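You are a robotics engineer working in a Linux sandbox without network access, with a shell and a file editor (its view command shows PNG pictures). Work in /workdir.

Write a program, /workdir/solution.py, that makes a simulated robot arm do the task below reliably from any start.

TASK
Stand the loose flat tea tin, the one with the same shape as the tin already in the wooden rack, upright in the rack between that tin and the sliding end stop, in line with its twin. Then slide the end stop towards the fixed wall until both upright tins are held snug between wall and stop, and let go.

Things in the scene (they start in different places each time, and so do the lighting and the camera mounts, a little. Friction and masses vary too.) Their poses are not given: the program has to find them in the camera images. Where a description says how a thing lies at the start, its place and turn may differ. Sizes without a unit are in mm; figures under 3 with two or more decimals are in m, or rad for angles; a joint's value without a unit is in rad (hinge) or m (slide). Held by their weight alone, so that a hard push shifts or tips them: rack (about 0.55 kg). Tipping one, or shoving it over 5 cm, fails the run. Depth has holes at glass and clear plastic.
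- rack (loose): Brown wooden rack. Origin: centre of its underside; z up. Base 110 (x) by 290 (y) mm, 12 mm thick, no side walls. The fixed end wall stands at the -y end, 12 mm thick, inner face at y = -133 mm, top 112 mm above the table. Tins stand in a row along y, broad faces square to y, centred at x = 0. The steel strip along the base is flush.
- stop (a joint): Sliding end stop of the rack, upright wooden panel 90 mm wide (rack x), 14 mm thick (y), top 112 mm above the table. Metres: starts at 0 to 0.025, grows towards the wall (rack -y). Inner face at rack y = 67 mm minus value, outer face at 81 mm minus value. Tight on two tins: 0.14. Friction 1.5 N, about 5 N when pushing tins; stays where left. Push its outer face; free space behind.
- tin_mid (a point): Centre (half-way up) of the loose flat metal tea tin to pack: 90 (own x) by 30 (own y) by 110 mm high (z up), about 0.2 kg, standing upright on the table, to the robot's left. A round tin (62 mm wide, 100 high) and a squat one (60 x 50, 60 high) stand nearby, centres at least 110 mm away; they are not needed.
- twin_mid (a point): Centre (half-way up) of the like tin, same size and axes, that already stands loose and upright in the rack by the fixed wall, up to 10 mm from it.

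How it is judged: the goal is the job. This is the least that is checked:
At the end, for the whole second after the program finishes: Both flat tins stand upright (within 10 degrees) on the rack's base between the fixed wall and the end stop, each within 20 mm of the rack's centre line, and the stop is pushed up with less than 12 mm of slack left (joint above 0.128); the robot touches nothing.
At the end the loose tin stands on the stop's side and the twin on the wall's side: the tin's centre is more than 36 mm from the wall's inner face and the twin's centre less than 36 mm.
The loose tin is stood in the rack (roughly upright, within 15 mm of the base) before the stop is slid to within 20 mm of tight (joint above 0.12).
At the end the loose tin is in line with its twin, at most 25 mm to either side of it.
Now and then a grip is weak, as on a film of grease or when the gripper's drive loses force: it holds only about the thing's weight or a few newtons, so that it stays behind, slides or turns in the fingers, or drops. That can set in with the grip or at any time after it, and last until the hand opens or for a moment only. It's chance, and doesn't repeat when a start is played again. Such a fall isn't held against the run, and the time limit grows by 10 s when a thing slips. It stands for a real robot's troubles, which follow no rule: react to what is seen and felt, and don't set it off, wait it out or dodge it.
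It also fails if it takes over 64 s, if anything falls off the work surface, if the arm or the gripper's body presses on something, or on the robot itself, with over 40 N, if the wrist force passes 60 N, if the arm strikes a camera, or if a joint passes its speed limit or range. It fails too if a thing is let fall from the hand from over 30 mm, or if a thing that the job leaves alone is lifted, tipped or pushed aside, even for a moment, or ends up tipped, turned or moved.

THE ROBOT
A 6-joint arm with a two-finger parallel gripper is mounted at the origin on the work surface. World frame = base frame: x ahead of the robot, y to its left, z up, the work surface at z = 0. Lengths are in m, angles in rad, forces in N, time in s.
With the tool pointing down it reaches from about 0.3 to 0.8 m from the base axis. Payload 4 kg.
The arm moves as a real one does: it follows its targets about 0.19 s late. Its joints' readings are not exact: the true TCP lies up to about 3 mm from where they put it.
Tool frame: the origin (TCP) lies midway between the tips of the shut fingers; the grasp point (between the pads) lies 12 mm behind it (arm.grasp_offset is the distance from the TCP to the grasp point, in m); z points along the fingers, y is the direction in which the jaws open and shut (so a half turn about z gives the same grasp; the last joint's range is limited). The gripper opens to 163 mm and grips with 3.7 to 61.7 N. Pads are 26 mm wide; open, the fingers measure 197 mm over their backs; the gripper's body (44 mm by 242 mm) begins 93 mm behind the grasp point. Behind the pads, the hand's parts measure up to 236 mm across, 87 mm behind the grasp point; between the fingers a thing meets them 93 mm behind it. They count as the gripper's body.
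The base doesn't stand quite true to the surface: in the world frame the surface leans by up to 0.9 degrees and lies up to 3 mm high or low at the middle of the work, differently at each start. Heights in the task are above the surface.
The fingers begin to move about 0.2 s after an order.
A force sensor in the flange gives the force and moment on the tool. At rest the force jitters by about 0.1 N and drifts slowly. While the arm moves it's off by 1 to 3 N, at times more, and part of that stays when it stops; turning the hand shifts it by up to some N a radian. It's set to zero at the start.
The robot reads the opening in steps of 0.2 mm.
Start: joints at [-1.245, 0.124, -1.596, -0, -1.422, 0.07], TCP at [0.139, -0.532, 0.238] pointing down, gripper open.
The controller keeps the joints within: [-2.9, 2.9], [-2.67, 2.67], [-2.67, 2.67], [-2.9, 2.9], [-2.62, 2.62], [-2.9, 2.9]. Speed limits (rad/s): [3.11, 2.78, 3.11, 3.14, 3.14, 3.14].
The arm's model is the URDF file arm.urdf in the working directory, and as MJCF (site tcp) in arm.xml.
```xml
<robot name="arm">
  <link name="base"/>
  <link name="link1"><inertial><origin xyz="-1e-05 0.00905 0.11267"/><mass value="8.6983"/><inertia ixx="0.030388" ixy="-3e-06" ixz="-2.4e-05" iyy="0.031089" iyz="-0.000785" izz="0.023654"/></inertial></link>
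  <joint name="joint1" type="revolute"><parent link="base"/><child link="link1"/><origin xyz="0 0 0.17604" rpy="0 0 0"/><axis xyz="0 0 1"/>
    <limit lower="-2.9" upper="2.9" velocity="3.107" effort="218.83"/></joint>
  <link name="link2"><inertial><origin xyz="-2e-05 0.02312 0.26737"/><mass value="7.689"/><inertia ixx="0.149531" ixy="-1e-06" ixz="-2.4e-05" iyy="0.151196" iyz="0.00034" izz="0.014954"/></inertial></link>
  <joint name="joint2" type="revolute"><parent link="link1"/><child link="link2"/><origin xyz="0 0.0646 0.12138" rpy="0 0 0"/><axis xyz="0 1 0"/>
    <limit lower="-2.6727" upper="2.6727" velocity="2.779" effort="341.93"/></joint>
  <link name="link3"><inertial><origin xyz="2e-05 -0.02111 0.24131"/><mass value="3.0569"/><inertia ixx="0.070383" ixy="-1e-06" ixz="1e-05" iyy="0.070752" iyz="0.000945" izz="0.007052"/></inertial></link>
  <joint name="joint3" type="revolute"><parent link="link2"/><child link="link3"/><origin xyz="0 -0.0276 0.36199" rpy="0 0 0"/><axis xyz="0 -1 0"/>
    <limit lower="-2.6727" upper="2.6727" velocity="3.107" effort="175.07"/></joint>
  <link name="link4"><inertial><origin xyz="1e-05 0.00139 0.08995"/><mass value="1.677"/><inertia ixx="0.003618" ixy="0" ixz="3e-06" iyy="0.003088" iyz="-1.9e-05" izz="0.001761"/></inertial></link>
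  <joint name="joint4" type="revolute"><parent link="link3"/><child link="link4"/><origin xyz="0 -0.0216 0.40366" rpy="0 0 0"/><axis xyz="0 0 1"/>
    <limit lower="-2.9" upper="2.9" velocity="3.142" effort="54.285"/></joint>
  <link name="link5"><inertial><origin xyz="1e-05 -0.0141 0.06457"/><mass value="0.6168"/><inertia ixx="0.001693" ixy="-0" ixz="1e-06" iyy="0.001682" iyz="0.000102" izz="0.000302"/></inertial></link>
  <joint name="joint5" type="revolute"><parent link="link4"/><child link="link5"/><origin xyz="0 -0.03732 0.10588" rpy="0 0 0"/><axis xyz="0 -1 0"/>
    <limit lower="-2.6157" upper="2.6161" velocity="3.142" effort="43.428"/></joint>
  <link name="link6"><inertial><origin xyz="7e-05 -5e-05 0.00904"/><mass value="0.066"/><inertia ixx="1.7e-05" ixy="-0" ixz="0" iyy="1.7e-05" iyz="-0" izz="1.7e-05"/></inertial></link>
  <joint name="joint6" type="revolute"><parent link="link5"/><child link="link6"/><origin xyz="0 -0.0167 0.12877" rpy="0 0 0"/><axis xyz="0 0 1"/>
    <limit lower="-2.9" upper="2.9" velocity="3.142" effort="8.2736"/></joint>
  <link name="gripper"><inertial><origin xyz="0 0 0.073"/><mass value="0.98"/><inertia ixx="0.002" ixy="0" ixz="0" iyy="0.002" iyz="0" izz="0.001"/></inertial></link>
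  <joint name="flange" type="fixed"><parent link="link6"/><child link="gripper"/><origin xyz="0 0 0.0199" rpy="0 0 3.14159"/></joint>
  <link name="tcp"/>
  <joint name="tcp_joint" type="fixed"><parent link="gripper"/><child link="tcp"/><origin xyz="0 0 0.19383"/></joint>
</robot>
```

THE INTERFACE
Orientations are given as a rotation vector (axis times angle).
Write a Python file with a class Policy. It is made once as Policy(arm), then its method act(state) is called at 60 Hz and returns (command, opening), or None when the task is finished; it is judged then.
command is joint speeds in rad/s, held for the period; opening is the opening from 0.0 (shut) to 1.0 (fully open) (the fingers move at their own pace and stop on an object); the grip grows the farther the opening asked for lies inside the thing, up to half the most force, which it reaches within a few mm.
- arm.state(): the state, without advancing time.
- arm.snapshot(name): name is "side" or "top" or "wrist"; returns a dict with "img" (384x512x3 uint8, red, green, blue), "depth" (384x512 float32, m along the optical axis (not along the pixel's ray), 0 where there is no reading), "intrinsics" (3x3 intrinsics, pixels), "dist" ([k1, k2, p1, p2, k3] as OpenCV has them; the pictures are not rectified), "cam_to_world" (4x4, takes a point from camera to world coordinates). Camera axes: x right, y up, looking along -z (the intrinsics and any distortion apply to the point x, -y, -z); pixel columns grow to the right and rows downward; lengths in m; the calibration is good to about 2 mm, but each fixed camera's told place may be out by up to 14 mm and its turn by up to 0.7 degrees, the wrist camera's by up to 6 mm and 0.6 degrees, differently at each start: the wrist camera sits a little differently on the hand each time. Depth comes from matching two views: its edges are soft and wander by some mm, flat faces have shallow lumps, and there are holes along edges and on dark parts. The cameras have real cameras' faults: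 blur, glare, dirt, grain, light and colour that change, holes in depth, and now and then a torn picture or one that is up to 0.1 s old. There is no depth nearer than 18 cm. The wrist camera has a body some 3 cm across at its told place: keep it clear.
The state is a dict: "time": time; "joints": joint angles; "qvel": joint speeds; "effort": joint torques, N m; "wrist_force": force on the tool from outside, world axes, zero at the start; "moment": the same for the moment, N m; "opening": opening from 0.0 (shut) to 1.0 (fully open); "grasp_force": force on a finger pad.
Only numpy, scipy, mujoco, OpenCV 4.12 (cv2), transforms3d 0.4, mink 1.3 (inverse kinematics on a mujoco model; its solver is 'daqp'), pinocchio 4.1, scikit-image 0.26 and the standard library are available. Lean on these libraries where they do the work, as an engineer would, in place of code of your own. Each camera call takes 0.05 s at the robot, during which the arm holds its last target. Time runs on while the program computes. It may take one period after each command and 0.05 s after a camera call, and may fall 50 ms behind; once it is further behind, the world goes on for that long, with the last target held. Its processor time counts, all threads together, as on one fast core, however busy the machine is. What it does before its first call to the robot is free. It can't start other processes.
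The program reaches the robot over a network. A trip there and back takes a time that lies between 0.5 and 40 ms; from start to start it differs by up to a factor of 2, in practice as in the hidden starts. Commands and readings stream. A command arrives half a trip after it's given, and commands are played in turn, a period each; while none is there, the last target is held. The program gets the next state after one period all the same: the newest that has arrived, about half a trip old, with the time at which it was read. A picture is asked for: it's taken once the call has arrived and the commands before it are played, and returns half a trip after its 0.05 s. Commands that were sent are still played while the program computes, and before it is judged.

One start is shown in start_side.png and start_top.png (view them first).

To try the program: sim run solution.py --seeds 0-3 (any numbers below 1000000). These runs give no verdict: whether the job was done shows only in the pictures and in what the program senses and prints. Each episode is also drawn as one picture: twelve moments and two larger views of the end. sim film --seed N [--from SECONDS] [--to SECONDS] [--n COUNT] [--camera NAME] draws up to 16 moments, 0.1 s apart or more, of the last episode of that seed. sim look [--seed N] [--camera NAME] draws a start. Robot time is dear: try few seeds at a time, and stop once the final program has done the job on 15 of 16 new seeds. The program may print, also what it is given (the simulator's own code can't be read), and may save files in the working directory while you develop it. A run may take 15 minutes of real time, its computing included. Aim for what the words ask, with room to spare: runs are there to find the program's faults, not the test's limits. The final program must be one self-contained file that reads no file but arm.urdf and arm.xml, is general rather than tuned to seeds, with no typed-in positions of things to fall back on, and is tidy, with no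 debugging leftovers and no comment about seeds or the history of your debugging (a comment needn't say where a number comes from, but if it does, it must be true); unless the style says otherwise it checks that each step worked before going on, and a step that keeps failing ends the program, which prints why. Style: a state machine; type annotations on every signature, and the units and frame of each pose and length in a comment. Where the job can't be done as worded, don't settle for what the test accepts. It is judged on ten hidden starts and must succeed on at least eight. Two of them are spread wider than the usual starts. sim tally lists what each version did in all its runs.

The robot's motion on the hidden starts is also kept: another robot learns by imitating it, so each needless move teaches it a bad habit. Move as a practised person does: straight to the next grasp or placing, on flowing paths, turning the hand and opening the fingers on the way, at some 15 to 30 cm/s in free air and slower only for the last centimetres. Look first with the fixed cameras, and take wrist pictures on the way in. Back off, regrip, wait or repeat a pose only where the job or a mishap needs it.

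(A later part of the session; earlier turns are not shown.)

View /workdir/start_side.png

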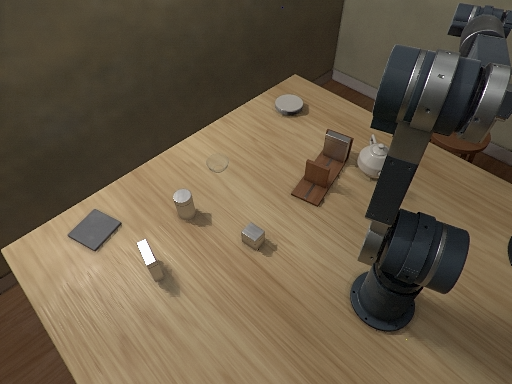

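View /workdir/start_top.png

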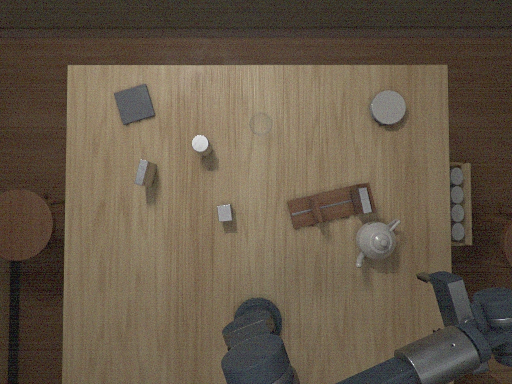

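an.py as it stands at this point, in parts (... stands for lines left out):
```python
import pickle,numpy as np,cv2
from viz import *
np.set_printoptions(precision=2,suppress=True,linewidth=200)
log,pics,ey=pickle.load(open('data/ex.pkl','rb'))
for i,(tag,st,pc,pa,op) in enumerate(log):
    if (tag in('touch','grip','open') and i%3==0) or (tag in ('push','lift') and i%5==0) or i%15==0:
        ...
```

```bash
cd /workdir; cat > solution.py <<'E'
"""Stand the loose flat tea tin in the rack and slide the end stop up snug.

Units are m, rad, s and N throughout. A pose is a 4x4 matrix. Frames:
  world  the robot's base frame.
  table  world x and y, with z the height above the (slightly leaning) surface.
  tool   origin at the TCP, z along the fingers, y along the jaws' travel.
  tin    origin at the tin's centre, x across its width, y through it, z towards its lid.
  rack   origin at the centre of its underside, y from the wall towards the stop, z up.
"""
import itertools
from dataclasses import dataclass, replace
from enum import Enum, auto
from typing import Any, Callable, Generator, Iterator, NamedTuple, Optional, Sequence

import cv2
import mink
import mujoco
import numpy as np
from scipy.optimize import least_squares
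from scipy.spatial import cKDTree
from scipy.spatial.transform import Rotation

Array = np.ndarray
Box = tuple[Array, Array]  # pose (table frame) and half sizes (m, along its own axes)

PERIOD = 1 / 60  # s
LAG = 0.2  # s by which the arm trails its target
UP = np.array([0.0, 0.0, 1.0])

# The things; lengths in m.
TIN_HALF = np.array([0.045, 0.015, 0.055])  # tin frame
SEAM_Z = 0.035  # the lid's seam, tin frame
BASE_HALF = np.array([0.055, 0.145, 0.006])  # rack frame, as are the next six
WALL_HALF = np.array([0.055, 0.006, 0.056])
STOP_HALF = np.array([0.045, 0.007, 0.056])
WALL_FACE = -0.133  # y of the wall's inner face
STOP_FACE = 0.067  # y of the stop's inner face at zero travel
STANDING_Z = 2 * BASE_HALF[2] + TIN_HALF[2]  # z of the centre of a tin on the base
TIGHT = 0.14  # the stop's travel when it is tight on two tins

# The hand; lengths in m, tool frame.
MAX_GAP = 0.163
FINGER = 0.017  # thickness along y
CAMERA = np.array([0.067, -0.006, -0.172])
GRIP_HEIGHT = 0.02  # grasp point above the centre of a standing tin (tin frame)
PUSH_HEIGHT = 0.08  # TCP while pushing the stop (table frame)
SURVEY_HEIGHT = 0.24  # TCP while searching with the wrist camera (table frame)
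INNER_RADIUS = 0.36  # crossings keep the TCP this far from the base axis

# Pace.
CROSS_SPEED = 0.28  # m/s
VERTICAL_SPEED = 0.2  # m/s
PUSH_SPEED = 0.08  # m/s
CREEP_SPEED = 0.02  # m/s
JOINT_SPEED = 1.3  # rad/s, planned
JOINT_SPEED_CAP = 2.2  # rad/s, never exceeded by a command
RAMP = 0.4  # s to reach speed

# Touch and persistence.
CONTACT_FORCE = 5.0  # N
JAM_FORCE = 15.0  # N
FIRM_GRIP = 15.0  # N on a pad
STOP_MOMENT = 0.15  # N m at the wrist once a finger is moving the stop
SLACK_ALLOWED = 0.004  # m of the stop's travel
MAX_VISITS = 6  # entries into any one phase


class GiveUp(Exception):
    """A step keeps failing; the message says why."""


# ---------------------------------------------------------------- geometry

def pose_of(position: Sequence[float], rotation: Optional[Array] = None) -> Array:
    """Pose from a position (m) and a rotation matrix, in the frame they are given in."""
    pose = np.eye(4)
    pose[:3, 3] = position
    if rotation is not None:
        pose[:3, :3] = rotation
    return pose


def turned(rotvec: Array) -> Array:
    return Rotation.from_rotvec(rotvec).as_matrix()


def turn_between(first: Array, second: Array) -> Array:
    """Rotation vector (rad, in the poses' common frame) from one pose to the other."""
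    return Rotation.from_matrix(second[:3, :3] @ first[:3, :3].T).as_rotvec()


def from_frame(pose: Array, points: Array) -> Array:
    return points @ pose[:3, :3].T + pose[:3, 3]


def into_frame(pose: Array, points: Array) -> Array:
    return (points - pose[:3, 3]) @ pose[:3, :3]


def pointing_down(position: Sequence[float], yaw: float) -> Array:
    """Tool pose at a position (m) with the fingers down and tool x at the given yaw."""
    return pose_of(position, turned(yaw * UP) @ np.diag([1.0, -1.0, -1.0]))


def lattice(low: Sequence[float], high: Sequence[float], pitch: float) -> Array:
    """Points at most `pitch` (m) apart on the faces of the box between two corners (m)."""
    axes = [np.linspace(a, b, int(np.ceil((b - a) / pitch)) + 1) for a, b in zip(low, high)]
    points = np.stack(np.meshgrid(*axes), axis=-1).reshape(-1, 3)
    return points[((points == low) | (points == high)).any(axis=1)]


def box_distance(points: Array, boxes: Sequence[Box]) -> Array:
    """Signed distance (m) from each point (table frame) to the nearest box."""
    distances = []
    for pose, half in boxes:
        out = np.abs(into_frame(pose, points)).T - half[:, None]
        distances.append(np.linalg.norm(np.maximum(out, 0), axis=0)
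                         + np.minimum(out.max(axis=0), 0))
    return np.min(distances, axis=0)


def thinned(points: Array, count: int) -> Array:
    """At most `count` of the points, evenly drawn."""
    return points[np.linspace(0, len(points) - 1, min(count, len(points))).astype(int)]


@dataclass(frozen=True)
class Rack:
    x: float  # m, table frame
    y: float  # m, table frame
    yaw: float  # rad, table frame
    travel: float  # m the stop has slid towards the wall
    twin_x: float  # m, the twin's centre, rack frame
    twin_y: float  # m, the twin's centre, rack frame

    @property
    def pose(self) -> Array:
        """Table frame."""
        return pose_of([self.x, self.y, 0.0], turned(self.yaw * UP))

    def boxes(self) -> list[Box]:
        """Base, wall, stop and twin."""
        parts = [([0, 0, BASE_HALF[2]], BASE_HALF),
                 ([0, WALL_FACE - WALL_HALF[1], WALL_HALF[2]], WALL_HALF),
                 ([0, STOP_FACE + STOP_HALF[1] - self.travel, STOP_HALF[2]], STOP_HALF),
                 ([self.twin_x, self.twin_y, STANDING_Z], TIN_HALF)]
        pose = self.pose
        return [(pose @ pose_of(centre), half) for centre, half in parts]

    def finger_at_stop(self, travel: float) -> Array:
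        """Tool pose (table frame) with the shut fingers against the stop at that travel (m)."""
        y = STOP_FACE + 2 * STOP_HALF[1] - travel + FINGER
        return self.pose @ pointing_down([0.0, y, PUSH_HEIGHT], 0.0)

    def holds(self, tin: Array) -> bool:
        """Whether the tin (table frame) stands between twin and stop, in line with the twin."""
        local = np.linalg.inv(self.pose) @ tin
        x, y, z = local[:3, 3]
        return bool(local[2, 2] > np.cos(0.12) and abs(local[0, 0]) > np.cos(0.3)
                    and abs(x - self.twin_x) < 0.012 and abs(x) < 0.014
                    and self.twin_y < y < STOP_FACE - self.travel and abs(z - STANDING_Z) < 0.008)


# -------------------------------------------------------------- perception

class View:
    """One depth picture as points above the table's surface."""

    def __init__(self, shot: dict[str, Any], stride: int, noise: float) -> None:
        self.noise = noise  # m of scatter in the depth
        depth = shot["depth"][::stride, ::stride]
        rows, cols = np.indices(depth.shape, dtype=np.float32) * stride
        rays = cv2.undistortPoints(np.dstack([cols, rows]).reshape(-1, 1, 2), shot["intrinsics"],
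                                   np.asarray(shot["dist"])).reshape(-1, 2)
        camera = np.asarray(shot["cam_to_world"])
        self.eye = camera[:3, 3]  # m, world frame
        rays = np.column_stack([rays[:, 0], -rays[:, 1], -np.ones(len(rays))]) @ camera[:3, :3].T
        points = self.eye + rays * depth.reshape(-1, 1)  # m, world frame

        # Points smeared between an edge and its background lie on very steep slopes.
        square = np.ones((3, 3), np.uint8)
        spread = cv2.dilate(depth, square) - cv2.erode(np.where(depth > 0, depth, 9), square)
        keep = ((depth > 0) & (spread < 12 * stride * depth / shot["intrinsics"][0][0])).ravel()
        keep &= self.in_workspace(points)
        points = points[keep]

        self.floor = self.fit_floor(points)
        height = points[:, 2] - points[:, :2] @ self.floor[:2] - self.floor[2]
        self.points = np.column_stack([points[:, :2] + np.outer(height, self.floor[:2]), height])
        self.grey = cv2.cvtColor(shot["img"], cv2.COLOR_RGB2GRAY)[::stride, ::stride].ravel()[keep]

        holes = cv2.morphologyEx((depth == 0).astype(np.uint8), cv2.MORPH_OPEN, np.ones((5, 5)))
        blind = rays[holes.ravel() > 0]
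        blind = self.eye + blind * (self.floor[2] + 0.03 - self.eye[2]) / blind[:, 2:]
        self.blind = blind[self.in_workspace(blind), :2]  # m, table frame: where glass may stand

    @staticmethod
    def in_workspace(points: Array) -> Array:
        """Which points (world frame) are near the surface, within reach and off the robot's base."""
        radius = np.hypot(points[:, 0], points[:, 1])
        return ((np.abs(points[:, 2] - 0.065) < 0.115) & (points[:, 0] > 0)
                & (radius > 0.17) & (radius < 0.9))

    def fit_floor(self, points: Array) -> Array:
        """The surface as (a, b, c) in z = a x + b y + c (m, world frame)."""
        low = thinned(points[points[:, 2] < 0.04], 3000)
        plane = np.zeros(3)
        if len(low) > 100:
            design = np.column_stack([low[:, :2], np.ones(len(low))])
            plane[2] = np.percentile(low[:, 2], 35)
            for band in np.array([5, 3, 2, 2]) * self.noise:
                close = np.abs(low[:, 2] - design @ plane) < band
                plane = np.linalg.lstsq(design[close], low[close, 2], rcond=None)[0]
        return plane

    def coverage(self, box: Box) -> float:
        """Share of the box's top, and of its sides that face the camera, that was seen."""
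        pose, half = box
        near = self.points[box_distance(self.points, [box]) < 0.01]
        if len(near) < 10:
            return 0.0
        eye = into_frame(pose, self.eye)
        local = lattice(-half, half, 0.008)
        sight = (eye - local) / np.linalg.norm(eye - local, axis=1, keepdims=True)
        facing = ((np.abs(local) == half) * np.sign(local) * sight).max(axis=1) > 0.45
        gaps = cKDTree(near).query(from_frame(pose, local[facing]))[0]
        return float(np.mean(gaps < 0.003 + 1.3 * self.noise))


def blobs(points: Array, least: int) -> Iterator[Array]:
    """Groups of at least `least` points (table frame) that hang together seen from above."""
    cells = (points[:, :2] / 0.005 + 200).astype(int)
    grid = np.zeros((400, 400), np.uint8)
    grid[cells[:, 0], cells[:, 1]] = 1
    labels = cv2.connectedComponents(cv2.dilate(grid, np.ones((2, 2))))[1][cells[:, 0], cells[:, 1]]
    for label in np.flatnonzero(np.bincount(labels) >= least):
        yield points[labels == label]


def outline(flat: Array) -> tuple[Array, Array, Array]:
    """Rectangle round 2D points (m): its centre, its sizes and its axes as rows, long one first."""
    angle = np.radians(cv2.minAreaRect(flat.astype(np.float32))[2])
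    axes = np.array([[np.cos(angle), np.sin(angle)], [-np.sin(angle), np.cos(angle)]])
    low, high = np.percentile(flat @ axes.T, [1, 99], axis=0)
    order = np.argsort(low - high)
    return (low + high) / 2 @ axes, (high - low)[order], axes[order]


def fit_rack(view: View, guess: Rack, others: Sequence[Box] = ()) -> Optional[Rack]:
    """The rack near a guess, or None if too little of it shows; `others` are things on it."""
    local = into_frame(guess.pose, view.points)
    near = view.points[(np.abs(local[:, :2]) < BASE_HALF[:2] + 0.025).all(axis=1)]
    tall = near[:, 2] > 0.025
    if tall.sum() < 60:
        return None
    points = np.vstack([thinned(near[tall], 450), thinned(near[~tall], 450)])
    rest = np.abs(points[:, 2])
    if others:
        rest = np.minimum(rest, np.abs(box_distance(points, others)))
    start = np.array([guess.x, guess.y, guess.yaw, guess.travel, guess.twin_x, guess.twin_y])

    def misfit(values: Array) -> Array:
        gaps = np.minimum(np.abs(box_distance(points, Rack(*values).boxes())), rest)
        return np.concatenate([gaps, 0.2 * (values - start)])

    values = start
    for scale in (0.01, view.noise):
        values = least_squares(misfit, values, loss="cauchy", f_scale=scale, max_nfev=7,
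                               x_scale=[1, 1, 8, 1, 1, 1], ftol=3e-3).x
    return Rack(*values)


def rack_support(view: View, rack: Rack) -> float:
    """How well the picture bears out the stop and the twin where the model has them, 0 to 1."""
    tops = [(pose @ pose_of([0, 0, half[2] - 0.001]), np.array([*half[:2], 0.001]))
            for pose, half in rack.boxes()[2:]]
    return min(view.coverage(top) for top in tops)


def find_rack(view: View) -> Optional[Rack]:
    """Try each thin, tall blob as the stop, with the twin on either side of it."""
    tall = view.points[view.points[:, 2] > 0.08]
    found = []
    for blob in blobs(tall, 25):
        centre, size, axes = outline(blob[:, :2])
        if not (0.055 < size[0] < 0.125 and size[1] < 0.04):
            continue
        for along in (axes[1], -axes[1]):
            twin = tall[np.linalg.norm(tall[:, :2] - centre + 0.175 * along, axis=1) < 0.06]
            if len(twin) < 60:
                continue
            line = centre - np.median(twin[:, :2], axis=0)
            length = np.linalg.norm(line)
            origin = centre - line * (1 - 0.115 / length)
            guess = Rack(*origin, np.arctan2(-line[0], line[1]), 0.189 - length, 0.0, -0.113)
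            rack = fit_rack(view, guess)
            if rack is not None:
                found.append((rack_support(view, rack), rack))
    support, rack = max(found, key=lambda entry: entry[0], default=(0.0, None))
    return rack if support > 0.6 else None


def tin_guesses(view: View, blob: Array) -> Iterator[Array]:
    """Tin poses (table frame) that would explain the blob's largest flat face."""
    corners = blob[np.random.default_rng(0).integers(len(blob), size=(3, 120))]
    normals = np.cross(corners[1] - corners[0], corners[2] - corners[0])
    lengths = np.linalg.norm(normals, axis=1)
    gaps = np.abs(blob @ normals.T - (corners[0] * normals).sum(axis=1))
    inliers = gaps < 1.3 * view.noise * lengths
    face = blob[inliers[:, inliers.sum(axis=0).argmax()]]
    if len(face) < 30:
        return
    face = max(blobs(face, 1), key=len)
    if len(face) < 30:
        return
    middle = face.mean(axis=0)
    basis = np.linalg.svd(face - middle, full_matrices=False)[2]
    normal = basis[2] * np.sign(basis[2] @ (view.eye - middle))
    centre, size, axes = outline((face - middle) @ basis[:2].T)
    for long, short, deep in itertools.permutations(range(3)):
        excess = size - 2 * TIN_HALF[[long, short]]
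        if (excess < 0.014).all() and (size > 1.2 * TIN_HALF[[long, short]]).all():
            rotation = np.empty((3, 3))
            rotation[:, [long, short]] = (axes @ basis[:2]).T
            rotation[:, deep] = np.cross(rotation[:, (deep + 1) % 3], rotation[:, (deep + 2) % 3])
            yield pose_of(middle + centre @ basis[:2] - normal * TIN_HALF[deep], rotation)


def fit_tin(view: View, points: Array, guess: Array) -> Array:
    """The tin's pose (table frame) that best fits the points near a guess."""
    points = points[box_distance(points, [(guess, TIN_HALF)]) < 0.015]

    def moved(change: Array) -> Array:
        return guess @ pose_of(change[:3], turned(change[3:] / 0.05))

    def misfit(change: Array) -> Array:
        return np.concatenate([box_distance(points, [(moved(change), TIN_HALF)]), 0.3 * change])

    return moved(least_squares(misfit, np.zeros(6), loss="cauchy", f_scale=1.5 * view.noise,
                               max_nfev=10, ftol=3e-3).x)


def find_tin(view: View, rack: Rack, near: Optional[Array] = None) -> Optional[Array]:
    """Pose (table frame) of the loose tin however it lies, with z upwards rather than down.

    With `near` (m, table frame), only a tin within a few cm of that point is looked for.
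    """
    points = view.points[view.points[:, 2] > 0.005 + 2 * view.noise]
    if near is not None:
        points = points[np.linalg.norm(points[:, :2] - near[:2], axis=1) < 0.085]
    points = points[box_distance(points, rack.boxes()) > 0.003 + 2 * view.noise]
    best, best_score = None, 0.6
    for blob in blobs(points, 50):
        blob = thinned(blob, 600)
        for guess in tin_guesses(view, blob):
            if not -0.015 < underside(guess) < 0.13:
                continue
            tin = fit_tin(view, blob, guess)
            gaps = box_distance(blob, [(tin, TIN_HALF)])
            snug = np.sum(np.abs(gaps) < 2.5 * view.noise) / max(np.sum(gaps < 0.02), 1)
            score = snug * view.coverage((tin, TIN_HALF))
            if score > best_score and underside(tin) > -0.008:
                best, best_score = tin, score
    if best is None:
        return None
    return settled(best if best[2, 2] > 0 else upended(best), view.noise)


def underside(tin: Array) -> float:
    """Height (m, table frame) of the tin's lowest corner."""
    return float(tin[2, 3] - np.abs(tin[2, :3]) @ TIN_HALF)


def upended(tin: Array) -> Array:
    return tin @ np.diag([1.0, -1.0, -1.0, 1.0])


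def settled(tin: Array, noise: float) -> Array:
    """The pose (table frame) set square on a face if it tilts no more than the noise (m) explains."""
    axis = max(tin[:3, :3].T, key=lambda column: abs(column[2]))
    tilt = np.cross(axis * np.sign(axis[2]), UP)
    if np.linalg.norm(tilt) > 50 * noise:
        return tin
    top = tin[:3, 3] + axis * np.sign(axis[2]) * TIN_HALF[np.abs(tin[2, :3]).argmax()]
    return pose_of(top + turned(tilt) @ (tin[:3, 3] - top), turned(tilt) @ tin[:3, :3])


def lid_forward(view: View, tin: Array) -> Array:
    """The pose (table frame) of a fallen tin with z towards the end that has the dark seam."""
    local = into_frame(tin, view.points)
    inside = (np.abs(local) < TIN_HALF + 0.003).all(axis=1)
    along, grey = local[inside, 2], view.grey[inside].astype(float)

    def darkness(z: float) -> float:
        bands = [grey[np.abs(along - z - step) < 0.001] for step in (-0.004, 0.0, 0.004)]
        if min(map(len, bands)) < 8:
            return 0.0
        before, line, after = map(np.mean, bands)
        return float(min(before, after) - line)

    ends = [max(darkness(sign * SEAM_Z + shift) for shift in np.linspace(-0.005, 0.005, 21))
            for sign in (1, -1)]
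    return tin if ends[0] >= ends[1] else upended(tin)


def held_edge(shot: dict[str, Any]) -> float:
    """Pixels from the wrist picture's middle to the right edge of the held tin's lid.

    The lid is too near to have depth, so it shows as a hole, which narrows as the tin slides out.
    """
    column, row = np.asarray(shot["intrinsics"])[:2, 2].astype(int)
    seen = shot["depth"][row - 10:row + 8, column:] > 0
    edges = np.sort(seen.argmax(axis=1))
    return float(edges[4:-4].mean())


class Relief:
    """Height map (table frame) of obstacles, grown sideways by a margin (m)."""

    CELL = 0.004  # m
    SIDE = 600  # cells, centred on the base axis

    def __init__(self, clutter: Array, boxes: Sequence[Box], margin: float) -> None:
        faces = [from_frame(pose, lattice(-half, half, 0.008)) for pose, half in boxes]
        points = np.vstack([clutter, *faces])
        grid = np.zeros((self.SIDE, self.SIDE), np.float32)
        np.maximum.at(grid, self.cells(points), points[:, 2].astype(np.float32))
        width = 2 * int(margin / self.CELL) + 1
        self.grid = cv2.dilate(grid, np.ones((width, width), np.uint8))

    def cells(self, points: Array) -> tuple[Array, Array]:
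        index = np.clip(points[..., :2] / self.CELL + self.SIDE / 2, 0, self.SIDE - 1).astype(int)
        return index[..., 0], index[..., 1]

    def clearance(self, points: Array) -> Array:
        """Least height (m) above the obstacles of each set of points (table frame)."""
        return (points[..., 2] - self.grid[self.cells(points)]).min(axis=-1)

    def free_spot(self, near: Array) -> Array:
        """The place (x, y in m, table frame) in easy reach with room round it, nearest to `near`."""
        room = cv2.distanceTransform((self.grid < 0.008).astype(np.uint8), cv2.DIST_L2, 3)
        places = (np.indices(room.shape).reshape(2, -1).T - self.SIDE / 2) * self.CELL
        radius = np.linalg.norm(places, axis=1)
        easy = (radius > 0.42) & (radius < 0.62) & (places[:, 0] > 0.35)
        cost = (np.linalg.norm(places[easy] - near[:2], axis=1)
                - 10 * np.minimum(room.ravel()[easy] * self.CELL, 0.11))
        return places[easy][cost.argmin()]


# ------------------------------------------------------------------ motion

HAND_BODY = np.vstack([lattice([-0.022, -0.121, -0.18], [0.022, 0.121, -0.098], 0.02),
                       lattice([-0.06, -0.06, -0.4], [0.06, 0.06, -0.21], 0.04),
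                       lattice(CAMERA - 0.02, CAMERA + 0.02, 0.02)])  # m, tool frame
FINGER_BODY = lattice([-0.013, 0.0, -0.098], [0.013, FINGER, 0.0], 0.013)  # m, tool frame, shut
TIN_BODY = lattice(-TIN_HALF, TIN_HALF, 0.015)  # m, tin frame


def hand_points(gap: float) -> Array:
    """Points (m, tool frame) on the hand with the fingers `gap` (m) apart."""
    finger = FINGER_BODY + [0.0, gap / 2, 0.0]
    return np.vstack([HAND_BODY, finger, finger * [1, -1, 1]])


class Kinematics:
    def __init__(self) -> None:
        self.model = mujoco.MjModel.from_xml_path("arm.xml")
        self.configuration = mink.Configuration(self.model)
        self.task = mink.FrameTask("tcp", "site", position_cost=1.0, orientation_cost=0.3)
        self.limits = [mink.ConfigurationLimit(self.model, min_distance_from_limits=0.04)]

    def forward(self, joints: Array) -> Array:
        """Tool pose, world frame."""
        self.configuration.update(joints)
        return self.configuration.get_transform_frame_to_world("tcp", "site").as_matrix()

    def inverse(self, pose: Array, joints: Array) -> Array:
        """Joints for a tool pose (world frame) that lies close to that of the given joints."""
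        self.configuration.update(joints)
        self.task.set_target(mink.SE3.from_matrix(pose))
        for _ in range(2):
            step = mink.solve_ik(self.configuration, [self.task], 1.0, "daqp", damping=1e-6,
                                 limits=self.limits)
            self.configuration.integrate_inplace(step, 1.0)
        return self.configuration.q

    def follow(self, poses: Sequence[Array], joints: Array) -> Optional[Array]:
        """Joints along tool poses (world frame); None if out of reach or the wrist straightens."""
        path = [joints]
        for pose in poses:
            path.append(self.inverse(pose, path[-1]))
            miss = np.abs(self.forward(path[-1]) - pose).max()
            if miss > 0.005 or path[-1][4] > -0.3 or path[-1][2] > -0.35:
                return None
        return np.array(path)


@dataclass
class Stroke:
    """A smooth displacement of the tool. Strokes that overlap in time add up to a flowing path."""
    shift: Array  # m, world frame
    cruise: float  # s it would take at full speed
    start: float = 0.0  # s on the motion's clock
    ramp: float = RAMP  # s
    turn: Optional[Array] = None  # rotation vector, rad, world frame
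    bow: Optional[Array] = None  # m, world frame: sideways swing half-way along

    @property
    def end(self) -> float:
        return self.start + self.cruise + self.ramp

    def progress(self, time: Array | float) -> Array:
        """Share done, 0 to 1, at a time (s) on the motion's clock."""
        def run_up(since: Array) -> Array:
            share = np.clip(since / self.ramp, 0, 1)
            return self.ramp * (share ** 3 - share ** 4 / 2) + np.maximum(since - self.ramp, 0)
        since = time - self.start
        return (run_up(since) - run_up(since - self.cruise)) / self.cruise

    def apply(self, pose: Array, share: float) -> Array:
        """The pose (world frame) after that share of the stroke."""
        moved = pose.copy()
        moved[:3, 3] += share * self.shift
        if self.bow is not None:
            moved[:3, 3] += 4 * share * (1 - share) * self.bow
        if self.turn is not None:
            moved[:3, :3] = turned(share * self.turn) @ pose[:3, :3]
        return moved


def straight(shift: Array, speed: float, start: float, ramp: float = RAMP) -> Stroke:
    """Stroke along `shift` (m, world frame) at up to `speed` (m/s)."""
    return Stroke(shift, max(float(np.linalg.norm(shift)) / speed, 0.05), start, ramp)


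def crossing(origin: Array, goal: Array) -> Stroke:
    """Level stroke between two tool poses (world frame), bowed out where it passes the base."""
    shift = (goal[:3, 3] - origin[:3, 3]) * [1, 1, 0]
    middle = (origin[:3, 3] + shift / 2) * [1, 1, 0]
    radius = np.linalg.norm(middle)
    wanted = min(INNER_RADIUS, np.linalg.norm(origin[:2, 3]), np.linalg.norm(goal[:2, 3]))
    return replace(straight(shift, CROSS_SPEED, 0.0), turn=turn_between(origin, goal),
                   bow=middle / radius * max(wanted - radius, 0.0))


def waypoints(origin: Array, goal: Array, height: float) -> list[Array]:
    """Coarse tool poses (world frame) up from `origin`, across at z = `height` (m), down to `goal`."""
    across = crossing(origin, goal)
    raised = pose_of([*origin[:2, 3], height], origin[:3, :3])
    count = 2 + int(np.linalg.norm(across.shift) / 0.12 + np.linalg.norm(across.turn) / 0.25)
    return [across.apply(raised, share) for share in np.linspace(0, 1, count)] + [goal]


class Motion:
    """The tool's target (world frame): a pose plus the strokes under way."""

    def __init__(self, pose: Array) -> None:
        self.origin = pose
        self.strokes: list[Stroke] = []
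        self.clock = 0.0  # s
        self.rate = 1.0  # clock seconds per second

    def pose_at(self, time: float) -> Array:
        pose = self.origin
        for stroke in self.strokes:
            pose = stroke.apply(pose, float(stroke.progress(time)))
        return pose

    @property
    def end(self) -> float:
        return max((stroke.end for stroke in self.strokes), default=self.clock)

    @property
    def goal(self) -> Array:
        return self.pose_at(self.end)

    def add(self, stroke: Stroke) -> Stroke:
        self.strokes.append(stroke)
        return stroke

    def steer(self, goal: Array) -> None:
        """Bend the path under way so that it ends at another tool pose (world frame)."""
        old = self.goal
        stroke = straight(goal[:3, 3] - old[:3, 3], VERTICAL_SPEED, self.clock)
        self.add(replace(stroke, turn=turn_between(old, goal)))

    def reset(self, pose: Array) -> None:
        self.origin, self.strokes, self.rate = pose, [], 1.0

    def advance(self) -> Array:
        self.clock += self.rate * PERIOD
        pose = self.pose_at(self.clock)
        if self.clock >= self.end:
            self.reset(pose)
        return pose


# ---------------------------------------------------------- grasp planning

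class Grasp(NamedTuple):
    tool: Array  # tool pose, tin frame
    width: float  # m between the pads
    usual: bool  # from above the lid, across the tin's thickness

    @property
    def gap_in(self) -> float:
        """Gap (m) between the fingers on the way to the tin."""
        return self.width + (0.04 if self.usual else 0.028)

    @property
    def gap_out(self) -> float:
        """Gap (m) between the fingers on leaving the tin."""
        return self.width + 0.018


class Plan(NamedTuple):
    grasp: Grasp
    goal: Array  # the tin's pose once set down: rack frame if `in_rack`, else table frame
    in_rack: bool


def grasps(tin: Array, relief: Relief, grasp_offset: float) -> Iterator[Grasp]:
    """Ways to take the tin (table frame) with the jaws about level and the hand clear of things."""
    for axis, sign in itertools.product((1, 0), (1, -1)):
        jaw = sign * np.eye(3)[axis]
        if abs(tin[2, axis]) > 0.45:
            continue
        for angle in np.radians(np.arange(-180, 180, 15)):
            approach = turned(angle * jaw) @ -UP
            if tin[2, :3] @ approach > -0.45:
                continue
            rotation = np.column_stack([np.cross(jaw, approach), jaw, approach])
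            rise = tin[2, :3] - jaw * (jaw @ tin[2, :3])
            usual = axis == 1 and angle == 0
            for along, lift in itertools.product((GRIP_HEIGHT, 0.0, -GRIP_HEIGHT), (0, 0.004, 0.008)):
                tool = pose_of(along * UP + lift * rise + grasp_offset * approach, rotation)
                grasp = Grasp(tool, 2 * TIN_HALF[axis], usual)
                if (into_frame(tool, TIN_BODY)[:, 2].min() > -0.092 and
                        relief.clearance(from_frame(tin @ tool, hand_points(grasp.gap_in))) > 0.004):
                    yield grasp
                    break


def rack_goals(rack: Rack) -> list[Array]:
    """Tin poses (rack frame) in line with the twin, leaving room for a finger beside it."""
    face = rack.twin_y + TIN_HALF[1]
    return [pose_of([rack.twin_x / 2, face + distance, STANDING_Z], turned(yaw * UP))
            for distance in (0.058, 0.072) for yaw in (0.0, np.pi)]


def table_goals(spot: Array) -> tuple[list[Array], list[Array]]:
    """Tin poses (table frame) at a spot (m): standing, and lying with the lid to left or right."""
    standing = [pose_of([*spot, TIN_HALF[2]], turned(yaw * UP))
                for yaw in np.radians(np.arange(0, 360, 45))]
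    lying = [pose_of([*spot, TIN_HALF[1]], turned(yaw * UP) @ turned(np.array([roll, 0, 0])))
             for yaw in (0.0, np.pi) for roll in (-np.pi / 2, np.pi / 2)]
    return standing, lying


# ----------------------------------------------------------- state machine

class Phase(Enum):
    LOOK = auto()  # find rack and tin with a fixed camera
    REACH = auto()  # go to the tin, correcting by wrist pictures
    GRIP = auto()
    CARRY = auto()  # lift, cross, and lower until the tin touches
    RELEASE = auto()
    GO_BEHIND = auto()  # hop behind the stop, checking the tin on the way
    PUSH = auto()
    LEAVE = auto()  # draw back and check that the stop is snug
    SURVEY = auto()  # after a mishap: find the tin again with the wrist camera
    DONE = auto()


Wait = Generator[None, None, None]  # yields once per control period
Check = Generator[None, None, bool]
Step = Generator[None, None, Phase]


class Policy:
    rack: Rack
    tin: Array  # pose where it was last known to be, table frame
    clutter: Array  # points on everything else, m, table frame
    plan: Plan
    lid_edge: float  # pixels; see held_edge

    def __init__(self, arm: Any) -> None:
        self.kinematics = Kinematics()
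        self.arm = arm
        self.state = arm.state()
        self.joints = np.array(self.state["joints"])  # rad, the arm's target
        self.tool = self.kinematics.forward(self.joints)  # measured pose, world frame
        self.motion = Motion(self.tool)
        self.gap = MAX_GAP  # m, asked of the fingers
        self.floor = np.zeros(3)  # the surface as the wrist camera last saw it; see View.fit_floor
        self.seen_closely = False  # whether the wrist camera has placed the tin yet
        self.program = self.run()

    def act(self, state: dict[str, Any]) -> Optional[tuple[Array, float]]:
        self.state = state
        self.tool = self.kinematics.forward(state["joints"])
        try:
            next(self.program)
        except StopIteration:
            return None
        speeds = (self.kinematics.inverse(self.motion.advance(), self.joints) - self.joints) / PERIOD
        speeds /= max(1.0, np.abs(speeds).max() / JOINT_SPEED_CAP)
        self.joints = self.joints + speeds * PERIOD
        return speeds, self.gap / MAX_GAP

    def run(self) -> Wait:
        steps: dict[Phase, Callable[[], Step]] = {
            Phase.LOOK: self.look, Phase.REACH: self.reach, Phase.GRIP: self.grip,
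            Phase.CARRY: self.carry, Phase.RELEASE: self.release, Phase.GO_BEHIND: self.go_behind,
            Phase.PUSH: self.push, Phase.LEAVE: self.leave, Phase.SURVEY: self.survey}
        visits = dict.fromkeys(steps, 0)
        phase = Phase.LOOK
        try:
            while phase is not Phase.DONE:
                visits[phase] += 1
                if visits[phase] > MAX_VISITS:
                    raise GiveUp(f"{phase.name} was tried {MAX_VISITS} times")
                phase = yield from steps[phase]()
        except GiveUp as reason:
            self.report(f"giving up: {reason}")
            yield from self.halt()

    # Phases.

    def look(self) -> Step:
        for camera in ("top", "side", "top", "side"):
            view = self.fixed_view(camera)
            rack = find_rack(view)
            tin = None if rack is None else find_tin(view, rack)
            if tin is not None:
                self.rack, self.tin = rack, tin
                glass = np.column_stack([view.blind, np.full(len(view.blind), 0.05)])
                self.clutter = self.unexplained(np.vstack([view.points, glass]), 0.012, 0.018)
                self.plan = self.choose_plan()
                return Phase.REACH
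            yield
        raise GiveUp("the fixed cameras do not show both the rack and the loose flat tin")

    def reach(self) -> Step:
        grasp = self.plan.grasp
        if self.seen_closely:
            self.gap = grasp.gap_in
        across = self.transfer(self.tin @ grasp.tool, hand_points(grasp.gap_in), 0.02, [self.tin])
        if not self.seen_closely and not (yield from self.home_in_on_tin(across)):
            self.report("the wrist camera did not confirm the tin")
            yield from self.halt()
            return Phase.SURVEY
        if (yield from self.until_contact(2 * CONTACT_FORCE)):
            self.report("the hand met something on its way to the tin")
            if np.linalg.norm(self.in_table(self.tool)[:3, 3] - (self.tin @ grasp.tool)[:3, 3]) > 0.01:
                return Phase.SURVEY
            self.motion.add(straight(0.002 * UP, CREEP_SPEED, self.motion.clock, 0.1))
        return Phase.GRIP

    def grip(self) -> Step:
        grasp = self.plan.grasp
        self.gap = grasp.width - 0.02
        if not (yield from self.until(lambda: self.state["grasp_force"] > FIRM_GRIP
                                      and self.measured_gap < grasp.width + 0.003, 1.2)):
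            between = self.holding()
            self.report("the grip is weak" if between else "the fingers missed the tin")
            yield from self.open_fingers(grasp.gap_out)
            return Phase.GRIP if between else Phase.SURVEY
        if grasp.usual:
            self.lid_edge = held_edge(self.arm.snapshot("wrist"))
        return Phase.CARRY

    def carry(self) -> Step:
        grasp = self.plan.grasp
        load = np.vstack([hand_points(grasp.width), into_frame(grasp.tool, TIN_BODY)])
        above = 0.006 if grasp.usual else 0.018  # m over the goal from which to feel the way down
        across = self.transfer(self.release_pose(above), load, 0.04)
        lost = lambda: not self.holding()  # noqa: E731
        if self.plan.in_rack and grasp.usual:
            above = yield from self.home_in_on_rack(across, above)
        self.motion.add(straight(-(above + 0.014) * UP, CREEP_SPEED, self.motion.end - RAMP))
        yield from self.until(lambda: lost() or self.motion.clock > across.end)
        touched = yield from self.until_contact(CONTACT_FORCE, lost)
        self.tin = self.in_table(self.tool) @ np.linalg.inv(grasp.tool)
        if lost():
            self.report("the tin slipped out of the fingers")
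            yield from self.halt()
            return Phase.SURVEY
        if touched and underside(self.tin) > 0.08:
            self.report("the tin caught on something above its place")
            return Phase.CARRY
        return Phase.RELEASE

    def release(self) -> Step:
        yield from self.open_fingers(self.plan.grasp.gap_out)
        return Phase.GO_BEHIND if self.plan.in_rack and self.plan.grasp.usual else Phase.SURVEY

    def go_behind(self) -> Step:
        checked = self.in_table(self.tool)[2, 3] > 0.135
        behind = self.rack.finger_at_stop(self.rack.travel - 0.022)
        self.transfer(behind, hand_points(self.gap), 0.025, [self.tin])
        if not checked:
            yield from self.until(lambda: self.in_table(self.tool)[2, 3] > 0.135, 2.0)
            if not (yield from self.confirm_tin_in_rack()):
                self.report("the tin was not seen standing in line with its twin")
                yield from self.halt()
                return Phase.SURVEY
            self.motion.steer(self.in_world(self.rack.finger_at_stop(self.rack.travel - 0.022)))
        self.gap = 0.0
        if (yield from self.until_contact(2 * CONTACT_FORCE, early=0.2)):
            self.report("the hand met something behind the stop")
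            return Phase.SURVEY
        return Phase.PUSH

    def push(self) -> Step:
        motion = self.motion
        inwards = -self.rack.pose[:3, 1]  # world frame
        sideways = self.rack.pose[:3, 0]  # world frame
        touch = self.in_world(self.rack.finger_at_stop(self.rack.travel))[:3, 3]
        tight = self.in_world(self.rack.finger_at_stop(TIGHT))[:3, 3]
        motion.add(straight(tight - 0.006 * inwards - motion.goal[:3, 3], PUSH_SPEED, motion.clock))
        motion.add(straight(0.008 * inwards, CREEP_SPEED, motion.end - RAMP))
        force, moment = self.state["wrist_force"], self.state["moment"]

        def past_touch() -> float:
            return float((self.tool[:3, 3] - touch) @ inwards)

        # Where the finger meets the stop tells how far the camera is out along the rack.
        yield from self.until(lambda: past_touch() > 0.012
                              or (self.state["moment"] - moment) @ sideways > STOP_MOMENT, 1.5)
        if abs(past_touch()) < 0.012:
            motion.add(straight(past_touch() * inwards, PUSH_SPEED, motion.clock))
        jammed = lambda: (force - self.state["wrist_force"]) @ inwards > JAM_FORCE  # noqa: E731
        yield from self.until(lambda: jammed() or not motion.strokes)
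        if (yield from self.until(jammed, LAG / 2)):
            motion.reset(self.tool)
        self.rack = replace(self.rack, travel=float(
            np.clip(TIGHT + (self.tool[:3, 3] - tight) @ inwards, 0.0, TIGHT)))
        return Phase.LEAVE

    def leave(self) -> Step:
        motion = self.motion
        motion.add(straight(0.02 * self.rack.pose[:3, 1], PUSH_SPEED, motion.clock, 0.3))
        motion.add(straight((0.17 - PUSH_HEIGHT) * UP, VERTICAL_SPEED, motion.clock + 0.15))
        yield from self.until(lambda: not motion.strokes)
        yield from self.until(lambda: False, LAG)
        tin = [self.rack.twin_x, STOP_FACE - self.rack.travel - TIN_HALF[1], STANDING_Z]
        self.tin = self.rack.pose @ pose_of(tin)
        self.rack = replace(self.rack, twin_y=WALL_FACE + TIN_HALF[1])
        for _ in range(3):
            view = self.wrist_view()
            rack = fit_rack(view, self.rack, [(self.tin, TIN_HALF)])
            tin = None if rack is None else find_tin(view, rack, self.tin[:3, 3])
            if tin is not None and rack.holds(tin):
                self.rack, self.tin = rack, tin
                slack = TIGHT - rack.travel
                self.report(f"both tins stand in the rack; slack at the stop {1000 * slack:.1f} mm")
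                return Phase.DONE if slack < SLACK_ALLOWED else Phase.GO_BEHIND
            yield
        self.report("the tins were not seen standing in the rack")
        return Phase.SURVEY

    def survey(self) -> Step:
        spot = self.tin[:2, 3]  # m, table frame
        for attempt in range(5):
            yield from self.hover_over(spot)
            view = self.wrist_view(stride=1)
            self.refit_rack(view)
            tin = find_tin(view, self.rack)
            if tin is None:
                spot = self.next_spot(spot, attempt)
            elif np.linalg.norm(tin[:2, 3] - spot) > 0.13:
                spot = tin[:2, 3]
            else:
                break
        else:
            raise GiveUp("the loose tin is nowhere to be seen")
        self.tin = tin if tin[2, 2] > 0.95 else lid_forward(view, tin)
        self.seen_closely = True
        unseen = cKDTree(view.points[::4, :2]).query(self.clutter[:, :2])[0] > 0.005
        self.clutter = np.vstack([self.clutter[unseen],
                                  self.unexplained(view.points[::4], 0.007, 0.007)])
        if self.rack.holds(self.tin):
            return Phase.DONE if TIGHT - self.rack.travel < SLACK_ALLOWED else Phase.GO_BEHIND
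        self.plan = self.choose_plan()
        return Phase.REACH

    # Seeing.

    def fixed_view(self, camera: str) -> View:
        return View(self.arm.snapshot(camera), 1, 0.003)

    def wrist_view(self, stride: int = 3) -> View:
        view = View(self.arm.snapshot("wrist"), stride, 0.0012)
        self.floor = view.floor
        return view

    def unexplained(self, points: Array, above: float, apart: float) -> Array:
        """The points (table frame) higher than `above` (m) and `apart` (m) from rack and tin."""
        points = points[points[:, 2] > above]
        return points[box_distance(points, [*self.rack.boxes(), (self.tin, TIN_HALF)]) > apart]

    def home_in_on_tin(self, across: Stroke) -> Check:
        """Steer to the tin by wrist pictures near the crossing's end, until two of them agree."""
        sightings = []
        for lead in (0.6, 0.35, 0.1):  # s before the crossing ends
            yield from self.until(lambda: self.motion.clock > across.end - lead)
            self.gap = self.plan.grasp.gap_in
            tin = find_tin(self.wrist_view(), self.rack, self.tin[:3, 3])
            yield
            if tin is None or tin[2, 2] < 0.99:
                continue
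            if tin[:3, 0] @ self.tin[:3, 0] < 0:
                tin = tin @ pose_of([0, 0, 0], turned(np.pi * UP))
            # The fixed camera's error is much the same for everything it saw.
            shift = (tin[:3, 3] - self.tin[:3, 3]) * [1, 1, 0]
            self.rack = replace(self.rack, x=self.rack.x + shift[0], y=self.rack.y + shift[1])
            self.clutter = self.clutter + shift
            self.tin = tin
            self.motion.steer(self.in_world(tin @ self.plan.grasp.tool))
            if any(np.linalg.norm(tin[:2, 3] - earlier) < 0.005 for earlier in sightings):
                self.seen_closely = True
                return True
            sightings.append(tin[:2, 3])
        return False

    def home_in_on_rack(self, across: Stroke, above: float) -> Generator[None, None, float]:
        """Steer to the rack by wrist pictures, allowing for a tin that has slid in the fingers.

        Takes and returns the height (m) over the release pose at which the path ends.
        """
        sightings = [np.array([self.rack.x, self.rack.y])]
        for lead in (0.45, 0.25, 0.05):  # s before the crossing ends
            yield from self.until(lambda: self.motion.clock > across.end - lead or not self.holding())
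            if not self.holding():
                break
            shot = self.arm.snapshot("wrist")
            view = View(shot, 3, 0.0012)
            rack = fit_rack(view, self.rack)
            lid_depth = -CAMERA[2] - (TIN_HALF[2] - self.plan.grasp.tool[2, 3])
            slide = abs(lid_depth * (self.lid_edge / max(held_edge(shot), 1.0) - 1))
            if slide > 0.004:
                self.report(f"the tin has slid about {1000 * slide:.0f} mm in the fingers")
                above = min(1.3 * slide, 0.05) + 0.012
            if rack is not None:
                self.rack, self.floor = rack, view.floor
            self.motion.steer(self.in_world(self.release_pose(above)))
            yield
            place = np.array([self.rack.x, self.rack.y])
            if rack is not None:
                if any(np.linalg.norm(place - earlier) < 0.008 for earlier in sightings):
                    break
                sightings.append(place)
        return above

    def confirm_tin_in_rack(self) -> Check:
        for _ in range(2):
            view = self.wrist_view()
            rack = fit_rack(view, self.rack, [(self.tin, TIN_HALF)])
            yield
            tin = None if rack is None else find_tin(view, rack, self.tin[:3, 3])
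            if tin is not None and rack.holds(tin):
                self.rack, self.tin = rack, tin
                return True
        return False

    def refit_rack(self, view: View) -> None:
        """Take up any change in the rack, if the picture shows it well."""
        rack = fit_rack(view, self.rack)
        if rack is not None and rack_support(view, rack) > 0.5:
            self.rack = rack

    def next_spot(self, spot: Array, attempt: int) -> Array:
        """Where (m, table frame) to look next: where a fixed camera sees the tin, else round about."""
        for camera in ("side", "top"):
            tin = find_tin(self.fixed_view(camera), self.rack)
            if tin is not None:
                return tin[:2, 3]
        return self.tin[:2, 3] + turned(attempt * np.pi / 2 * UP)[:2, :2] @ [0.0, -0.13]

    # Planning.

    def in_world(self, pose: Array) -> Array:
        """A table-frame pose in the world frame."""
        return pose_of(UP * (self.floor @ [*pose[:2, 3], 1.0])) @ pose

    def in_table(self, pose: Array) -> Array:
        """A world-frame pose in the table frame."""
        return pose_of(-UP * (self.floor @ [*pose[:2, 3], 1.0])) @ pose

    def release_pose(self, above: float) -> Array:
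        """Tool pose (table frame) that holds the tin `above` (m) over its goal."""
        goal = self.rack.pose @ self.plan.goal if self.plan.in_rack else self.plan.goal
        return pose_of(above * UP) @ goal @ self.plan.grasp.tool

    def choose_plan(self) -> Plan:
        """Into the rack if some grasp allows it; else to a free spot, to be taken afresh."""
        relief = Relief(self.clutter, self.rack.boxes(), 0.005)
        options = list(grasps(self.tin, relief, self.arm.grasp_offset))
        plan = self.best_plan(options, rack_goals(self.rack), True, relief)
        if plan is None:
            standing, lying = table_goals(relief.free_spot(self.tin[:3, 3]))
            plan = (self.best_plan(options, standing, False, relief)
                    or self.best_plan(options, lying, False, relief))
        if plan is None:
            raise GiveUp("the hand cannot get at the tin where it lies")
        return plan

    def best_plan(self, options: list[Grasp], goals: list[Array], in_rack: bool,
                  relief: Relief) -> Optional[Plan]:
        """The pair of grasp and goal that tilts and turns the hand least and that the arm can do."""
        frame = self.rack.pose if in_rack else np.eye(4)
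        ranked = []
        for grasp, goal in itertools.product(options, goals):
            pick, place = self.tin @ grasp.tool, frame @ goal @ grasp.tool
            if place[2, 2] < -0.45 and abs(place[2, 1]) < 0.1:
                tilts = np.arccos(np.minimum([-pick[2, 2], -place[2, 2]], 1.0))
                outwards = sum(pose[:2, 0] @ pose[:2, 3] / np.linalg.norm(pose[:2, 3])
                               for pose in (pick, place))
                cost = 4 * tilts @ tilts - 0.2 * outwards + (not grasp.usual)
                ranked.append((round(cost, 3), Plan(grasp, goal, in_rack), pick, place))
        for _, plan, pick, place in sorted(ranked, key=lambda entry: entry[0]):
            hand = from_frame(place, hand_points(plan.grasp.gap_out))
            if relief.clearance(hand) < 0.004:
                continue
            route = (waypoints(self.motion.goal, pick, SURVEY_HEIGHT)
                     + waypoints(pick, place, SURVEY_HEIGHT))
            if self.kinematics.follow(route, self.joints) is not None:
                return plan
        return None

    # Moving.

    def transfer(self, goal: Array, body: Array, margin: float, tins: Sequence[Array] = ()) -> Stroke:
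        """Start an arc up, across and down to a tool pose (table frame); returns the crossing.

        `body` (m, tool frame) passes `margin` (m) over the obstacles, `tins` (table frame) among
        them. The three strokes overlap as far as that allows.
        """
        origin = self.in_table(self.motion.goal)
        across = crossing(origin, goal)
        length = float(np.linalg.norm(across.shift))
        relief = Relief(self.clutter, self.rack.boxes() + [(tin, TIN_HALF) for tin in tins], 0.016)
        shares = np.linspace(0, 1, 12 + int(length / 0.015))
        poses = [across.apply(origin, share) for share in shares]
        least = origin[2, 3] + margin - relief.clearance(np.array([from_frame(p, body) for p in poses]))
        height = max(least.max(), origin[2, 3], goal[2, 3])  # m, TCP, table frame

        route = waypoints(origin, goal, height)[:-1]
        path = self.kinematics.follow(route, self.joints) if np.linalg.norm(across.turn) > 0.6 else None
        if path is not None:
            steepest = np.abs(np.diff(path[1:], axis=0)).max() * (len(route) - 1)
            across.cruise = max(across.cruise, steepest / JOINT_SPEED)
        rise = straight((height - origin[2, 3]) * UP, VERTICAL_SPEED, self.motion.clock)
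        fall = straight((goal[2, 3] - height) * UP, VERTICAL_SPEED, np.inf)
        sweep = length + 0.1 * np.linalg.norm(across.turn)  # m moved by the body's far parts

        def clear(strokes: list[Stroke]) -> bool:
            times = np.arange(across.start, across.end, PERIOD)
            done = across.progress(times)
            z = origin[2, 3] + sum(stroke.progress(times) * stroke.shift[2] for stroke in strokes)
            under_way = np.minimum(done, 1 - done) * sweep > 0.002
            return bool((z > np.interp(done, shares, least) - 0.3 * margin)[under_way].all())

        across.start = rise.start
        while across.start < rise.end and not clear([rise]):
            across.start += PERIOD
        fall.start = max(across.start, rise.end - RAMP, across.end - fall.cruise - RAMP)
        while fall.start < across.end and not clear([rise, fall]):
            fall.start += PERIOD
        across.shift[2] = self.floor[:2] @ across.shift[:2]
        for stroke in (rise, across, fall):
            self.motion.add(stroke)
        return across

    def hover_over(self, spot: Array) -> Wait:
        """Bring the wrist camera over a spot (m, table frame), with the fingers out of its way."""
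        radius = np.linalg.norm(spot)
        place = spot / radius * np.clip(radius - 0.03, INNER_RADIUS, 0.72)
        goal = pointing_down([*place, SURVEY_HEIGHT], self.rack.yaw)
        self.transfer(goal, hand_points(MAX_GAP), 0.03, [self.tin] if underside(self.tin) < 0.02 else [])
        yield from self.until(lambda: self.in_table(self.tool)[2, 3] > 0.15, 2.0)
        self.gap = MAX_GAP
        yield from self.until(lambda: not self.motion.strokes and self.measured_gap > 0.14, 6.0)
        yield from self.until(lambda: False, LAG)

    def halt(self) -> Wait:
        """Come smoothly to rest and drop the remaining strokes."""
        for rate in np.linspace(1, 0, 12):
            self.motion.rate = rate
            yield
        self.motion.reset(self.motion.pose_at(self.motion.clock))

    def open_fingers(self, gap: float) -> Wait:
        """Open to `gap` (m) and wait until the tin is free."""
        self.gap = gap
        if not (yield from self.until(lambda: self.measured_gap > gap - 0.012, 2.0)):
            raise GiveUp("the fingers do not open")

    def until(self, done: Callable[[], bool], timeout: float = 10.0) -> Check:
        """Let the motion run until `done` or for `timeout` (s); returns whether it was done."""
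        for _ in range(round(timeout / PERIOD)):
            if done():
                return True
            yield
        return bool(done())

    def until_contact(self, force: float, abort: Callable[[], bool] = bool, early: float = 0.0) -> Check:
        """Run the motion to `early` (s) before its end, but stop at once on an upward `force` (N)."""
        resting = self.state["wrist_force"][2]
        end = self.motion.end - early
        while self.motion.clock < end and not abort():
            if self.state["wrist_force"][2] - resting > force:
                self.motion.reset(self.tool)
                return True
            yield
        return False

    # Feeling.

    @property
    def measured_gap(self) -> float:
        """Between the fingers, m."""
        return self.state["opening"] * MAX_GAP

    def holding(self) -> bool:
        return abs(self.measured_gap - self.plan.grasp.width) < 0.006

    def report(self, message: str) -> None:
        print(f"{self.state['time']:5.1f} s: {message}")
E
cat > off.py <<'E'
import pickle,time,numpy as np
from solution import *
np.set_printoptions(precision=1,suppress=True,linewidth=200)
def fr(r): return None if r is None else np.array([r.x*1e3,r.y*1e3,np.degrees(r.yaw),r.travel*1e3,r.twin_x*1e3,r.twin_y*1e3])
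def ft(t): return None if t is None else (t[:3,3]*1e3,round(float(np.degrees(np.arctan(t[1,0]/t[0,0]))),1),round(float(t[2,2]),3))
if __name__=='__main__':
  for i in range(8):
    d=pickle.load(open(f'data/c{i}.pkl','rb'))
    for n in ('top','top2','side'):
        t0=time.process_time(); v=View(d[n],1,.003); t1=time.process_time(); r=find_rack(v); t2=time.process_time(); t=r and find_tin(v,r); t3=time.process_time()
        print(i,n,fr(r),r and round(rack_support(v,r),2),ft(t),t is not None and round(v.coverage((t,TIN_HALF)),2),np.array([t1-t0,t2-t1,t3-t2])*1e3)
    if i==3: R=find_rack(View(d['top'],1,.003))
  log,pics,ey=pickle.load(open('data/ex.pkl','rb'))
  for tag,n,st,x in pics:
    if n!='wrist': continue
    t0=time.process_time(); v=View(x,3,.0012); t1=time.process_time()
    G=R if tag not in('back','push') else replace(R,travel=.138,twin_y=-.118)
    o=[(pose_of([.565,-.304,.067]),TIN_HALF)] if tag in('up',) else [(G.pose@pose_of([0,-.088,.067]),TIN_HALF)] if tag=='back' else []
    r=fit_rack(v,G,o); t2=time.process_time(); t=find_tin(v,r or G); t3=time.process_time()
    print(tag,fr(r),r and round(rack_support(v,r),2),ft(t),np.array([t1-t0,t2-t1,t3-t2])*1e3,held_edge(x))
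E
OMP_NUM_THREADS=1 OPENBLAS_NUM_THREADS=1 python off.py
```

```text
0 top [ 536.6 -174.8  -17.8   19.5   -1.2 -111.8] 0.64 (array([618.6, 278.7,  54.4]), 44.7, 1.0) 0.78 [39.2 39.5 48.1]
0 top2 [ 536.3 -174.1  -17.5   18.8    0.2 -112.8] 0.69 (array([621.3, 276.7,  53.2]), 52.8, 1.0) 0.75 [30.2 35.4 45.5]
0 side None None None False [27.3 37.4  0. ]
1 top None None None False [25.3 34.6  0. ]
1 top2 None None None False [27. 34.  0.]
1 side [ 538.3 -233.5   14.7    7.8   -0.2 -111.6] 0.67 (array([537.5,  48.3,  55. ]), -23.9, 1.0) 0.79 [26.  41.  48.3]
2 top [ 624.  -202.2  -14.     9.3    2.  -117.4] 0.62 (array([625.9, 179. ,  53.4]), 2.5, 1.0) 0.78 [26.7 39.5 47.7]
2 top2 [ 627.  -202.3  -13.8   20.1   -0.4 -117.9] 0.62 (array([631.4, 176.2,  53.2]), 0.8, 1.0) 0.88 [25.9 41.4 47.2]
2 side None None None False [24.1 35.9  0. ]
3 top [ 562.  -272.4    2.8    3.1   -4.4 -114.6] 0.62 (array([558.1, 290.3,  54.8]), 2.7, 1.0) 0.83 [25.3 29.9 41.9]
3 top2 None None None False [26.2 28.9  0. ]
3 side [ 563.5 -262.8    1.1    3.     2.4 -113.6] 0.73 (array([561.6, 298.3,  55.5]), 0.8, 1.0) 0.87 [25.1 42.5 28.8]
4 top None None None False [30.1 40.3  0. ]
4 top2 [ 548.8 -242.2  -13.1   19.2   -1.4 -112.5] 0.64 (array([630.1, 134.6,  53.5]), 2.6, 1.0) 0.75 [27.3 35.2 58.1]
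4 side None None None False [29.  48.9  0. ]
5 top None None None False [28.8 70.5  0. ]
5 top2 None None None False [25.3 73.1  0. ]
5 side [ 500.2  -84.3   -7.2    7.8   -1.2 -117.3] 0.69 (array([477.6, 419.2,  55.9]), -6.5, 1.0) 0.91 [26.9 73.6 26.3]
6 top [ 519.1 -236.4   -5.4   25.7    0.6 -110.9] 0.67 (array([550.2,  78. ,  53.1]), -22.0, 1.0) 0.71 [27.7 31.3 45.8]
6 top2 [ 518.8 -236.2   -4.3   25.8   -0.9 -110.5] 0.67 (array([549.2,  85. ,  54.2]), -19.7, 0.988) 0.72 [26.5 32.4 47.6]
6 side [ 522.3 -221.8   -5.1   27.2    3.6 -112. ] 0.63 (array([561.1, 100.2,  53.3]), -19.5, 1.0) 0.85 [27.8 44.2 48.8]
7 top None None None False [28.2 85.4  0. ]
7 top2 None None None False [25.8 85.5  0. ]
7 side [ 658.2 -121.5  -11.1    6.1    8.1 -116.3] 0.69 (array([545.3,  81.1,  51. ]), -38.3, 1.0) 0.78 [25.4 69.9 57.8]
fly None None None [5.3 1.  8.9] 0.0
fly [ 560.5 -264.9    2.4    3.3   -4.4 -114.6] 0.0 None [ 4.6 17.4  3.6] 0.0
fly None None None [5.  0.5 2.8] 0.0
fly None None None [4.7 0.5 2.6] 0.0
fly None None (array([556.8, 298.1,  54.9]), 0.7, 1.0) [ 4.6  0.5 16.3] 0.0
fly None None (array([558.8, 298.6,  55. ]), 1.1, 1.0) [ 4.5  0.5 15.2] 0.0
above None None (array([556.7, 297.1,  54.9]), 0.0, 1.0) [ 4.7  0.5 18.4] 0.0
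down None None None [4.6 0.3 2.6] 58.5
grip None None None [4.5 0.4 2.5] 56.4
lift None None None [4.6 0.5 4.5] 56.3
carry [ 558.8 -265.4    2.5    0.2   -0.4 -113.1] 0.77 None [ 4.1 29.6  1.2] 56.8
touch [ 559.3 -265.8    2.5   16.4   15.6  -83.1] 0.0 None [ 4.8 20.9  1.5] 57.0
open [ 559.4 -265.9    2.4   16.4   44.   -82.9] 0.0 None [ 4.7 22.2  1.4] 58.2
up [ 558.9 -265.8    2.6   16.2   -1.1 -113. ] 0.26 (array([ 563.3, -304.5,   66.9]), 3.0, 1.0) [ 4.7 23.3 17.3] 0.0
over [ 558.6 -257.6    3.3   10.2   -0.7  -17.9] 0.16 (array([ 562.6, -304.9,   66.9]), 4.3, 1.0) [ 4.8 20.4 14.1] 0.0
over [ 558.6 -268.4    2.2  -14.2   -4.4 -114.6] 0.0 None [ 5.2 18.1 15. ] 0.0
push [ 563.5 -275.2    3.1  151.3   -1.7  -50.4] 0.0 None [ 4.6 18.5  1.9] 0.0
back [ 561.9 -274.7    2.7  136.6   -1.1 -116.7] 0.95 (array([ 568.4, -359.5,   66.9]), 2.4, 1.0) [ 4.6 15.4 14.1] 0.0
```

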